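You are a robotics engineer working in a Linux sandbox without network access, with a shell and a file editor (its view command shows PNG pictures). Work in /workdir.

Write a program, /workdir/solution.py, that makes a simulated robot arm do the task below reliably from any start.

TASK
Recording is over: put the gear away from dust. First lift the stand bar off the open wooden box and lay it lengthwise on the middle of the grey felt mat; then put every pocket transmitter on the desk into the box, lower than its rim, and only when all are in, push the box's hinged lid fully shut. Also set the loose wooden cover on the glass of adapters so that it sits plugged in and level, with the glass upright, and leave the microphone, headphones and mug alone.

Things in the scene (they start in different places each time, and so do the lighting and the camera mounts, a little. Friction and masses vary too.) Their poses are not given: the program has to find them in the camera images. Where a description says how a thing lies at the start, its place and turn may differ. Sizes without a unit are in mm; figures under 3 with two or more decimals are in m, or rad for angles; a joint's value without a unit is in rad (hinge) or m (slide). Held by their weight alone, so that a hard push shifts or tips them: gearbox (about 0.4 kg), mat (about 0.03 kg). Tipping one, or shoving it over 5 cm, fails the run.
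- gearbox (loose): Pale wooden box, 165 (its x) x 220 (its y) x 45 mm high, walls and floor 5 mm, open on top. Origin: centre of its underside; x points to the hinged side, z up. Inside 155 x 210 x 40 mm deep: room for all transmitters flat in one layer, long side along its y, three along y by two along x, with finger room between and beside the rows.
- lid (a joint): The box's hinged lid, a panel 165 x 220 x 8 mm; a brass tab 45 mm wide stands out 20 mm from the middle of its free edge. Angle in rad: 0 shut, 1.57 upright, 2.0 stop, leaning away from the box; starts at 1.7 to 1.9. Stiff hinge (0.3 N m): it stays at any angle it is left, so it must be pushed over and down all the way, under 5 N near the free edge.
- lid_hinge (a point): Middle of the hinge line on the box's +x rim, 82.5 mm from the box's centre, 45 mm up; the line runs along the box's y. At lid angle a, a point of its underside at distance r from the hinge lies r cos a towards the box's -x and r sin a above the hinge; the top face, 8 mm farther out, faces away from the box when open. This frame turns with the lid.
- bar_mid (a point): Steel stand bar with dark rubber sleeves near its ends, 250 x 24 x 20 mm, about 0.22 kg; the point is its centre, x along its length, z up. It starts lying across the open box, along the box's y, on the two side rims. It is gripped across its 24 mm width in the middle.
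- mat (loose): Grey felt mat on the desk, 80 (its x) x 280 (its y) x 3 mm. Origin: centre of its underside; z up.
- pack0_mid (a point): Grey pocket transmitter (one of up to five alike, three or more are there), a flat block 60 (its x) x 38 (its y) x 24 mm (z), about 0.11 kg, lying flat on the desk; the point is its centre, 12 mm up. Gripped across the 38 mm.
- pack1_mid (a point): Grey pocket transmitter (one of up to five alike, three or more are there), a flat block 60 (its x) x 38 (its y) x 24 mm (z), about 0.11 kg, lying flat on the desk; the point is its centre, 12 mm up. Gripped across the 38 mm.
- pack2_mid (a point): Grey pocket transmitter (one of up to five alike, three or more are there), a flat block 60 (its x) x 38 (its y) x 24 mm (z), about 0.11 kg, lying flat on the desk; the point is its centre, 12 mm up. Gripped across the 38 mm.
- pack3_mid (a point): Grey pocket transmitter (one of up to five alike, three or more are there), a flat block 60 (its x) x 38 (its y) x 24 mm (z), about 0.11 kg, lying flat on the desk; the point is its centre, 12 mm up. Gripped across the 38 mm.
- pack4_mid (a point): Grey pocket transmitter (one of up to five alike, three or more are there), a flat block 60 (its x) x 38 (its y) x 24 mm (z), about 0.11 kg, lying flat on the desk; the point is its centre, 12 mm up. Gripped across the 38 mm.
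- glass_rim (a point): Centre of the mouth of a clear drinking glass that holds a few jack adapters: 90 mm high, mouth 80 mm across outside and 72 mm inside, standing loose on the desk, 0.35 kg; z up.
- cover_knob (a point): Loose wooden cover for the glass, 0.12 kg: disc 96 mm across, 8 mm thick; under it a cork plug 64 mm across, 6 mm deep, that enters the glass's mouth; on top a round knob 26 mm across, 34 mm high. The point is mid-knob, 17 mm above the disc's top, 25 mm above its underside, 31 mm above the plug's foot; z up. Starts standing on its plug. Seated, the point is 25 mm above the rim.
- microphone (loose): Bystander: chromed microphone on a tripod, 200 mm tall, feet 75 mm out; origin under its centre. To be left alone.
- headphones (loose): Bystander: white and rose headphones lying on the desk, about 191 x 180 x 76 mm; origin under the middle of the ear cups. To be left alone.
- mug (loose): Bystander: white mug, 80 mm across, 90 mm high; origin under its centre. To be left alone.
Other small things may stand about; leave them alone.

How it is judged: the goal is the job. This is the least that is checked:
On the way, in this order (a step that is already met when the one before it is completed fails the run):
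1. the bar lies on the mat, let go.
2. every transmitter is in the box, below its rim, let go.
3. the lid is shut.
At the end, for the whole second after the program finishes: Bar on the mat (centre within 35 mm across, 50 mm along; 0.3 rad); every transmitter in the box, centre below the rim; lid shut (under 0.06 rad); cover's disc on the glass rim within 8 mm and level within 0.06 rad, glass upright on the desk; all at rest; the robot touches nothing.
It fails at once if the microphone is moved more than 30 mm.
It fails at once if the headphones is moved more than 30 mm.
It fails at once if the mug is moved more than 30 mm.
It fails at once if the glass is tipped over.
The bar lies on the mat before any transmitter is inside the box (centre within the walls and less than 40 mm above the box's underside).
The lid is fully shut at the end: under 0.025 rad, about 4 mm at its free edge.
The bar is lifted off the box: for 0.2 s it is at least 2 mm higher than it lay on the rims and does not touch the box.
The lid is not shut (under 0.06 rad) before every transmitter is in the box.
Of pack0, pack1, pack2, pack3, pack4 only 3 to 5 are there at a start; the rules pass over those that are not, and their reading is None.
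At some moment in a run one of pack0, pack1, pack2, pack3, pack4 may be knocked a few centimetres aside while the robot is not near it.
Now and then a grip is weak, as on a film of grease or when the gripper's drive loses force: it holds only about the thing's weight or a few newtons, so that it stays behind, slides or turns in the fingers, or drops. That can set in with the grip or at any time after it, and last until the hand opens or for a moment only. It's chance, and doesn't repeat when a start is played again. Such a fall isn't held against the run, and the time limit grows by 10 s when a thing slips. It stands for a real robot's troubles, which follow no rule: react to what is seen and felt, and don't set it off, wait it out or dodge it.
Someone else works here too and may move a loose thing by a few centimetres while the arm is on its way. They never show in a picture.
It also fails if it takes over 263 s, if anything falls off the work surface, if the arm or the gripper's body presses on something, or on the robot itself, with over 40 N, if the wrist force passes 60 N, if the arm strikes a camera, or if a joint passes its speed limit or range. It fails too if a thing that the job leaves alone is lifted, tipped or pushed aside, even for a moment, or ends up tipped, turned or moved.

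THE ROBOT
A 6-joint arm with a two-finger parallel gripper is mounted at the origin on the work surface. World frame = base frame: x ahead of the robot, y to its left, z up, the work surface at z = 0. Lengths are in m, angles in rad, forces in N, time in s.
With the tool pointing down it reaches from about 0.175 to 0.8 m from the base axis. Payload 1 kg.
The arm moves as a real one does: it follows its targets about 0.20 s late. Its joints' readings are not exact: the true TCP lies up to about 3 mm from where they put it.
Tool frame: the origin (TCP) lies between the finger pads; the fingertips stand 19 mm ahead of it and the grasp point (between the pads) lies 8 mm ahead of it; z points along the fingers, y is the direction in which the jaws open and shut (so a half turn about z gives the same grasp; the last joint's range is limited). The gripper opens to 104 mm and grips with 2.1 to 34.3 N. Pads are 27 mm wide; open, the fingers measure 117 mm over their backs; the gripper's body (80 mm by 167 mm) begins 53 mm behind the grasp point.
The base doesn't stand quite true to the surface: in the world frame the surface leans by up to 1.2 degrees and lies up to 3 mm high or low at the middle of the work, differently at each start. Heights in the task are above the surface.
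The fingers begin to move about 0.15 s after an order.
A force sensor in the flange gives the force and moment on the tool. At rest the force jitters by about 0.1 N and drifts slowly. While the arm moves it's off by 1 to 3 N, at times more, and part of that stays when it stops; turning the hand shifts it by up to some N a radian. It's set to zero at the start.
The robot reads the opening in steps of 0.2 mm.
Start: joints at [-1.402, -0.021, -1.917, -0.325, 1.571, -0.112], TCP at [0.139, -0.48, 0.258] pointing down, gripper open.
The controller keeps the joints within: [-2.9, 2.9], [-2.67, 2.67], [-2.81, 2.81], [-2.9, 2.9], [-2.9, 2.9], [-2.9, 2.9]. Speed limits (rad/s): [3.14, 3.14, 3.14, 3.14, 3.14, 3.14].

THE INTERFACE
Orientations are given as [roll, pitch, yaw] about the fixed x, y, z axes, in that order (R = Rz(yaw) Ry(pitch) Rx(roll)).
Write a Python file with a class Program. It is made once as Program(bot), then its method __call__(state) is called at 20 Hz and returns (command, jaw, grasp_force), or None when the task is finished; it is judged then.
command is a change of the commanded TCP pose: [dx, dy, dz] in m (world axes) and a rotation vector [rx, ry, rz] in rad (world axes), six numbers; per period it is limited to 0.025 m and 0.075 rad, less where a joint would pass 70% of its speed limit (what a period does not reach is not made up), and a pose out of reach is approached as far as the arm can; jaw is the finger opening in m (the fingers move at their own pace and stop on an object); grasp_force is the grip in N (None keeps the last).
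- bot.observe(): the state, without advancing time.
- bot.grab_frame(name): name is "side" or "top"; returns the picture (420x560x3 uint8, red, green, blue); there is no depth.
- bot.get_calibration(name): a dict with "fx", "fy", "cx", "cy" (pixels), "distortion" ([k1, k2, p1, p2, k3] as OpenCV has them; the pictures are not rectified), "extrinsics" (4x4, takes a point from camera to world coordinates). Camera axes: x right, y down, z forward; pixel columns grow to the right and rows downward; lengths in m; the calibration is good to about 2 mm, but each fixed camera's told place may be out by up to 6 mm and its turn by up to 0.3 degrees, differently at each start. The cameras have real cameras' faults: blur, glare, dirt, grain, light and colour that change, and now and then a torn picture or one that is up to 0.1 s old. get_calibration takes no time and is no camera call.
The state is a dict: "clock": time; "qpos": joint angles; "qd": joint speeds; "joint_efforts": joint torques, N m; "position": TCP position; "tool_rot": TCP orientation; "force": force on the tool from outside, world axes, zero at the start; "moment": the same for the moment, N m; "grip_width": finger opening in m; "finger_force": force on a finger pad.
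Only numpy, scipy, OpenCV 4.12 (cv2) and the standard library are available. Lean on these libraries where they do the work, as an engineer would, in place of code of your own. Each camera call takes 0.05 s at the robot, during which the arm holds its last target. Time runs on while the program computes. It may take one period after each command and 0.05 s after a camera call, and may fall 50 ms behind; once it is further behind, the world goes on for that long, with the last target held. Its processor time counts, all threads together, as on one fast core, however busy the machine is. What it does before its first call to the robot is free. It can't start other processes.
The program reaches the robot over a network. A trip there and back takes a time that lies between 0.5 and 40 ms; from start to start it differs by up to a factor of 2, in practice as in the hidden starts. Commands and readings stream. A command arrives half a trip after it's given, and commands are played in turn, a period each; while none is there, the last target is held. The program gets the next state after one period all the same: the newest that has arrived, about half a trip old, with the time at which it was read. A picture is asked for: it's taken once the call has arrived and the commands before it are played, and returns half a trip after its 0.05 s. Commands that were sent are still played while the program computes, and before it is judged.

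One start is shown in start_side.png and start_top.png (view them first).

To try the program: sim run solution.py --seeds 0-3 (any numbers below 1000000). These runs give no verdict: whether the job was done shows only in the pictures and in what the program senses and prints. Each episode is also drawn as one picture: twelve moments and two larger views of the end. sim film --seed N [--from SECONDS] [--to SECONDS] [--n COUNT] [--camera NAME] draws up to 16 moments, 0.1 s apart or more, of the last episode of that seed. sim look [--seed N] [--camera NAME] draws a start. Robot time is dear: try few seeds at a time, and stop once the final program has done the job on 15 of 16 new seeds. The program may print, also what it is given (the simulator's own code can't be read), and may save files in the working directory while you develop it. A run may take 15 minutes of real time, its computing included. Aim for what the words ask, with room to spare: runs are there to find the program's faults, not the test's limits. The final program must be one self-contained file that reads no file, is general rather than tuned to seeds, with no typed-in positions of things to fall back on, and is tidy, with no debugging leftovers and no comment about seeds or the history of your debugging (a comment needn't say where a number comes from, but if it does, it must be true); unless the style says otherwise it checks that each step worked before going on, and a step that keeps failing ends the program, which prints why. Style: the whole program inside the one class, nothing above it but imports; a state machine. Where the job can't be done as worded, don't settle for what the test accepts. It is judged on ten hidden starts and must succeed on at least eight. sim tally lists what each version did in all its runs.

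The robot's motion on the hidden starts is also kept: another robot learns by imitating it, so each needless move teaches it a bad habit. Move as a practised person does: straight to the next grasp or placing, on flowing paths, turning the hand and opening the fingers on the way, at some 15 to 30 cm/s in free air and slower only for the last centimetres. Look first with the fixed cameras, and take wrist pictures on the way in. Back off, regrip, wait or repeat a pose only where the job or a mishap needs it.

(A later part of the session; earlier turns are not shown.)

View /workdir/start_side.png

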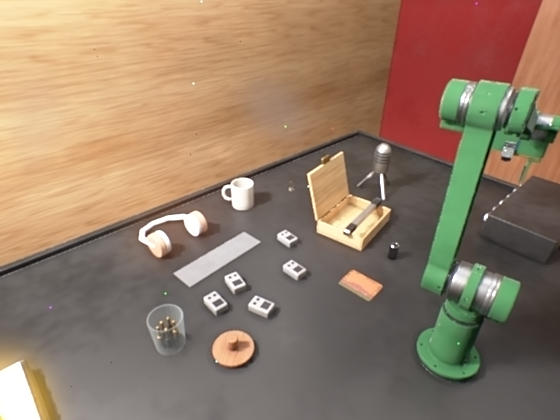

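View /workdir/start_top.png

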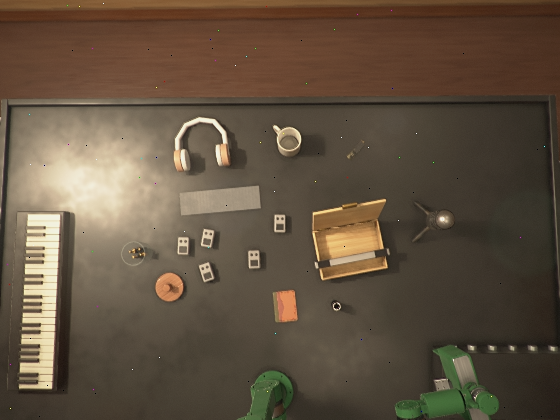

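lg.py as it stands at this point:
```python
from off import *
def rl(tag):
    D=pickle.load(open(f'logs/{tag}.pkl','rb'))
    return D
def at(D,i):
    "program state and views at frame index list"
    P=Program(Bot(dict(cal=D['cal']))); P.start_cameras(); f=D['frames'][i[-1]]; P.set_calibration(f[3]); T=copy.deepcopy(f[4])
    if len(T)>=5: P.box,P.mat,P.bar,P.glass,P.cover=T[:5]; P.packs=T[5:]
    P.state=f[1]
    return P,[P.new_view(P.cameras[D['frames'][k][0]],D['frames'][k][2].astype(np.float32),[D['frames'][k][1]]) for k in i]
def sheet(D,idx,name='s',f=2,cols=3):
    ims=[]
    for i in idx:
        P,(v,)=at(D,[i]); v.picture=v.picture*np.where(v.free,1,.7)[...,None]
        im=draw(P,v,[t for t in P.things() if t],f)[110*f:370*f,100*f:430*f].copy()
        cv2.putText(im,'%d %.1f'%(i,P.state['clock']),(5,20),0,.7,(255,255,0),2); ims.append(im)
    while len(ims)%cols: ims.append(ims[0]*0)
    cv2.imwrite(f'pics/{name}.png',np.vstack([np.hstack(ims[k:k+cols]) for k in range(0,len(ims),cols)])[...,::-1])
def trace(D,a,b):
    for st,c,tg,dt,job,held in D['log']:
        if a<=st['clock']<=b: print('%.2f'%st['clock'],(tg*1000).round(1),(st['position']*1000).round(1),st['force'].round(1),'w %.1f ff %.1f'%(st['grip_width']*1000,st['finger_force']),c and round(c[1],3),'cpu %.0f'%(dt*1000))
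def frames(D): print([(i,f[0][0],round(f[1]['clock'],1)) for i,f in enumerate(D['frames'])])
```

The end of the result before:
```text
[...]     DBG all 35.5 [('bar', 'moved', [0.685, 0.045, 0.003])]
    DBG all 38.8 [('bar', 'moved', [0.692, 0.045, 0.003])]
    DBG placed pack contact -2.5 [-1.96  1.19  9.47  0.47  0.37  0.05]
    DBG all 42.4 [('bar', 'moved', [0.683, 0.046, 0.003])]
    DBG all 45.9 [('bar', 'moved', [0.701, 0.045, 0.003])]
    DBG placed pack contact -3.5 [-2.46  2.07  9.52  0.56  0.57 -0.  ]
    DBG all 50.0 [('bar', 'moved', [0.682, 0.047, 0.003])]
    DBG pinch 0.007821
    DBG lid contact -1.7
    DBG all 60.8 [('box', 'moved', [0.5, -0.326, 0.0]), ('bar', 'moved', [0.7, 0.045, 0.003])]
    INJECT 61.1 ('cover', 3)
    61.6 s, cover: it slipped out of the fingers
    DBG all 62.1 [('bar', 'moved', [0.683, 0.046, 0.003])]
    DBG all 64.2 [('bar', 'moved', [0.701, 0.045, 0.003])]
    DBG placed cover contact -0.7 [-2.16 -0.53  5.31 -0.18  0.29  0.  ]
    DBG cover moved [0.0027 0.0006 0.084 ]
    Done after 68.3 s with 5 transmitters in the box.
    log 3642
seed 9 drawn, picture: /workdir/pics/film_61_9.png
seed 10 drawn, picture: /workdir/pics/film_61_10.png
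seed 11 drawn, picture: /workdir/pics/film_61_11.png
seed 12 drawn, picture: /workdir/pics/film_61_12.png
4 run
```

View /workdir/pics/film_61_10.png

```bash
cd /workdir; ls -la logs; python3 - <<'E'
from lg import *
D=rl('3642');frames(D)
E2=rl('0596');frames(E2); trace(E2,26.3,28.3)
sheet(D,[4,5,6,8,10,12,31,32,len(D['frames'])-3])
sheet(E2,[i for i,f in enumerate(E2['frames']) if 21<f[1]['clock']<31][:12],'s2')
E
```

View /workdir/pics/s.png

View /workdir/pics/s2.png

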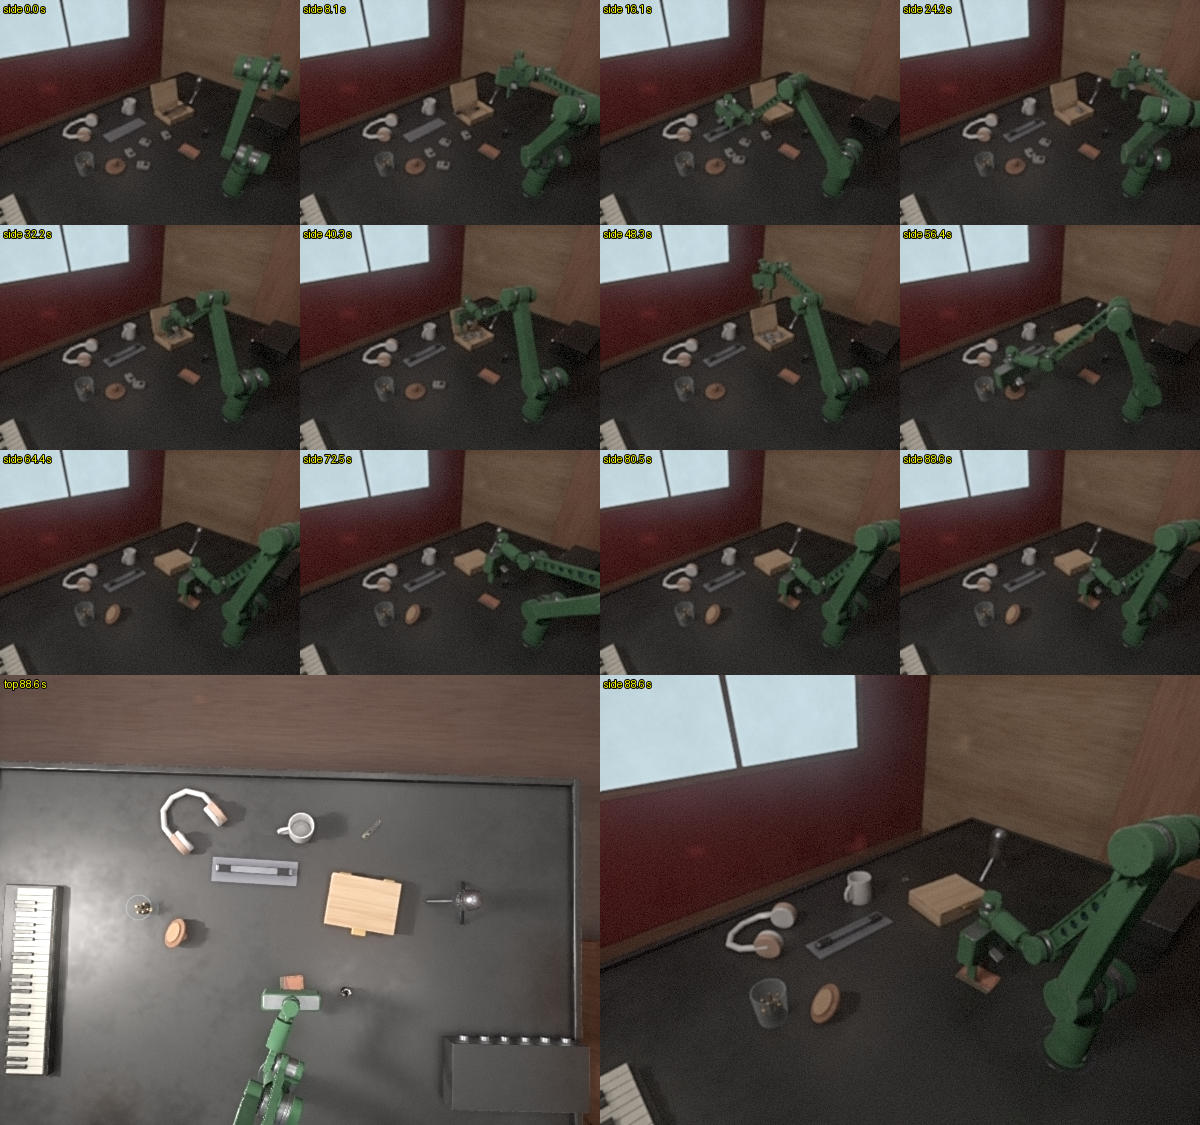

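```text
total 457192
drwxr-xr-x 2 agent agent     4096 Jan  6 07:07 .
drwxr-xr-x 6 agent agent     4096 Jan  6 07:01 ..
-rw-r--r-- 1 agent agent 48892036 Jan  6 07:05 0596.pkl
-rw-r--r-- 1 agent agent 67108864 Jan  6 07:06 1530.pkl
-rw-r--r-- 1 agent agent 61306242 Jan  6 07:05 3642.pkl
-rw-r--r-- 1 agent agent 33253928 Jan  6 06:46 4547.pkl
-rw-r--r-- 1 agent agent 41163575 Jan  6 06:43 4829.pkl
-rw-r--r-- 1 agent agent 32606955 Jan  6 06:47 6101.pkl
-rw-r--r-- 1 agent agent 38709412 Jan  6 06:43 7184.pkl
-rw-r--r-- 1 agent agent 34124858 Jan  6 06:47 8862.pkl
-rw-r--r-- 1 agent agent 67108864 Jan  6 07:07 8935.pkl
-rw-r--r-- 1 agent agent 43867022 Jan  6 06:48 8949.pkl
[(0, 't', 0.1), (1, 't', 0.1), (2, 's', 0.2), (3, 's', 0.3), (4, 's', 2.5), (5, 't', 2.6), (6, 's', 2.7), (7, 't', 3.6), (8, 't', 3.6), (9, 's', 3.7), (10, 's', 3.8), (11, 's', 4.6), (12, 't', 4.6), (13, 's', 4.7), (14, 't', 6.0), (15, 's', 6.1), (16, 's', 8.2), (17, 't', 9.5), (18, 's', 9.6), (19, 's', 11.2), (20, 't', 12.3), (21, 's', 12.4), (22, 't', 14.5), (23, 't', 14.6), (24, 's', 14.7), (25, 's', 14.8), (26, 's', 16.0), (27, 't', 17.0), (28, 's', 17.1), (29, 's', 18.8), (30, 't', 22.8), (31, 't', 22.9), (32, 't', 22.9), (33, 's', 23.0), (34, 's', 23.1), (35, 's', 23.2), (36, 's', 25.6), (37, 't', 26.6), (38, 's', 26.7), (39, 's', 28.4), (40, 't', 29.7), (41, 's', 29.8), (42, 's', 31.6), (43, 't', 32.6), (44, 's', 32.7), (45, 's', 34.3), (46, 't', 35.6), (47, 's', 35.7), (48, 's', 37.9), (49, 't', 38.9), (50, 's', 39.0), (51, 's', 41.1), (52, 't', 42.5), (53, 's', 42.6), (54, 's', 44.9), (55, 't', 46.0), (56, 's', 46.0), (57, 's', 48.6), (58, 't', 50.1), (59, 's', 50.2), (60, 's', 52.3), (61, 's', 59.6), (62, 't', 60.9), (63, 's', 60.9), (64, 't', 62.2), (65, 't', 62.2), (66, 's', 62.3), (67, 's', 62.4), (68, 's', 63.0), (69, 't', 64.2), (70, 's', 64.3), (71, 's', 65.5), (72, 't', 68.4), (73, 't', 68.4), (74, 's', 68.5), (75, 's', 68.6)]
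[(0, 't', 0.1), (1, 't', 0.1), (2, 's', 0.2), (3, 's', 0.3), (4, 's', 2.0), (5, 't', 2.9), (6, 's', 3.0), (7, 's', 5.1), (8, 't', 5.2), (9, 's', 5.3), (10, 't', 6.6), (11, 's', 6.6), (12, 's', 8.2), (13, 't', 9.1), (14, 's', 9.2), (15, 't', 11.3), (16, 't', 11.4), (17, 's', 11.5), (18, 's', 11.5), (19, 's', 12.4), (20, 't', 13.5), (21, 's', 13.5), (22, 's', 14.8), (23, 't', 16.0), (24, 's', 16.0), (25, 's', 18.6), (26, 't', 19.6), (27, 's', 19.7), (28, 's', 22.0), (29, 't', 23.3), (30, 's', 23.4), (31, 's', 26.4), (32, 't', 27.4), (33, 's', 27.5), (34, 't', 28.9), (35, 't', 29.0), (36, 's', 29.1), (37, 's', 29.1), (38, 's', 29.6), (39, 't', 30.5), (40, 's', 30.6), (41, 's', 33.3), (42, 't', 33.4), (43, 's', 33.4), (44, 't', 34.8), (45, 's', 34.8), (46, 's', 36.8), (47, 's', 44.4), (48, 't', 45.7), (49, 's', 45.8), (50, 't', 47.0), (51, 't', 47.1), (52, 's', 47.1), (53, 's', 47.2), (54, 's', 47.8), (55, 't', 49.0), (56, 's', 49.1), (57, 's', 50.2), (58, 't', 52.9), (59, 't', 53.0), (60, 's', 53.1), (61, 's', 53.1)]
26.34 [665.9 246.6  69. ] [630.5 198.8  89.1] [3.1 0.2 0.8] w 64.0 ff 0.0 0.064 cpu 33
26.46 [668.6 249.5  62.9] [646.6 222.5  82.3] [2.5 0.9 2.3] w 64.0 ff 0.0 0.064 cpu 0
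26.51 [668.9 249.7  55. ] [651.  231.   79.5] [3.1 0.6 1.4] w 64.0 ff 0.0 0.064 cpu 0
26.56 [668.9 249.7  48.4] [655.3 237.1  76.6] [2.4 0.8 1.3] w 64.0 ff 0.0 0.064 cpu 0
26.61 [668.9 249.6  42.8] [659.3 241.8  73. ] [3.1 0.9 1.3] w 64.0 ff 0.0 0.064 cpu 0
26.66 [669.  249.6  38.2] [661.9 245.3  68. ] [2.9 0.7 1.4] w 64.0 ff 0.0 0.064 cpu 1
26.71 [669.  249.5  34.3] [663.7 247.7  62.3] [2.8 1.1 0.8] w 64.0 ff 0.0 0.064 cpu 0
26.76 [669.  249.5  31. ] [665.1 249.1  56.3] [3.1 1.3 1. ] w 64.0 ff 0.0 0.064 cpu 1
26.81 [669.  249.5  28.2] [666.  249.8  50.5] [3.  1.1 0.6] w 64.0 ff 0.0 0.064 cpu 0
26.86 [669.  249.4  25.9] [666.7 250.1  45.2] [2.4 1.2 0.7] w 64.0 ff 0.0 0.064 cpu 0
26.91 [669.  249.4  23.9] [667.3 250.1  40.4] [2.6 1.6 0.5] w 64.0 ff 0.0 0.064 cpu 0
26.96 [669.  249.4  22.3] [667.9 249.7  36.3] [2.7 1.3 0.3] w 64.0 ff 0.0 0.064 cpu 0
27.01 [669.  249.4  21.5] [668.4 249.1  32.8] [2.7 1.6 0.7] w 64.0 ff 0.0 0.064 cpu 0
27.06 [669.  249.4  21.5] [669.  248.2  29.8] [2.5 0.7 1. ] w 64.0 ff 0.0 0.064 cpu 1
27.11 [669.  249.4  21.5] [669.6 246.8  27.3] [ 3.1 -0.3  1. ] w 64.0 ff 0.0 0.064 cpu 0
27.16 [669.  249.4  21.5] [669.3 248.   25.3] [2.7 1.3 0.9] w 64.0 ff 0.0 0.064 cpu 0
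27.21 [669.  249.4  21.5] [669.4 247.8  23.9] [2.5 0.8 0.7] w 64.0 ff 0.0 0.064 cpu 0
27.26 [669.  249.4  21.5] [669.3 248.2  23. ] [3.1 0.9 0.8] w 64.0 ff 0.0 0.0 cpu 2
27.31 [669.  249.4  21.5] [669.3 248.5  22.4] [2.6 0.4 1.1] w 64.0 ff 0.0 0.0 cpu 0
27.36 [669.  249.4  21.5] [669.2 248.9  22.1] [2.6 1.3 0.5] w 64.0 ff 0.0 0.0 cpu 205
27.60 [669.  249.4  21.5] [669.  249.8  21.5] [ 2.6 -0.   0.6] w 38.2 ff 24.6 0.0 cpu 0
27.65 [669.  249.8  23.7] [669.  249.8  21.5] [2.4 0.2 0.9] w 38.2 ff 24.6 0.0 cpu 61
27.70 [669.  249.9  28.2] [669.  249.8  21.5] [2.6 0.1 1. ] w 38.2 ff 24.6 0.0 cpu 0
27.75 [668.9 249.9  35. ] [669.  249.8  21.5] [2.5 0.1 1.2] w 38.2 ff 24.6 0.0 cpu 0
27.80 [668.9 250.   44. ] [668.9 249.9  21.5] [3.1 0.4 1. ] w 37.9 ff 6.0 0.0 cpu 0
27.85 [668.6 249.9  54.5] [668.2 249.9  21.8] [ 2.8  0.7 -0.6] w 37.9 ff 3.5 0.0 cpu 1
27.90 [666.2 247.6  62.5] [667.9 249.9  24.4] [ 2.6  1.  -0.1] w 37.9 ff 3.2 0.0 cpu 0
27.95 [661.  242.2  70.2] [667.8 250.   29.3] [ 2.1  1.2 -1.1] w 37.9 ff 3.2 0.0 cpu 0
28.00 [653.5 234.1  77. ] [667.8 250.   36.3] [ 2.3  2.3 -1.3] w 37.7 ff 3.0 0.0 cpu 0
28.05 [653.5 234.1  79.3] [667.9 250.   45.3] [ 1.9  1.8 -0. ] w 15.2 ff 0.0 0.0 cpu 0
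28.10 [653.4 234.2  83.8] [666.2 249.5  54.3] [2.7 1.2 1.2] w 5.2 ff 0.0 0.0 cpu 0
28.15 [653.4 234.2  89.1] [663.2 247.5  62.2] [1.3 1.6 0. ] w 1.9 ff 0.0 0.0 cpu 0
28.20 [653.4 234.3  93.6] [660.3 245.1  68.6] [1.8 1.  0.2] w 0.7 ff 0.0 0.0 cpu 0
28.25 [653.4 234.3  97.3] [658.  243.2  74. ] [ 2.5  1.3 -0.1] w 0.5 ff 0.0 0.0 cpu 0
28.30 [653.4 234.3 100.5] [656.5 241.1  79.1] [2.1 1.7 0.8] w 0.5 ff 0.0 0.0 cpu 0
```

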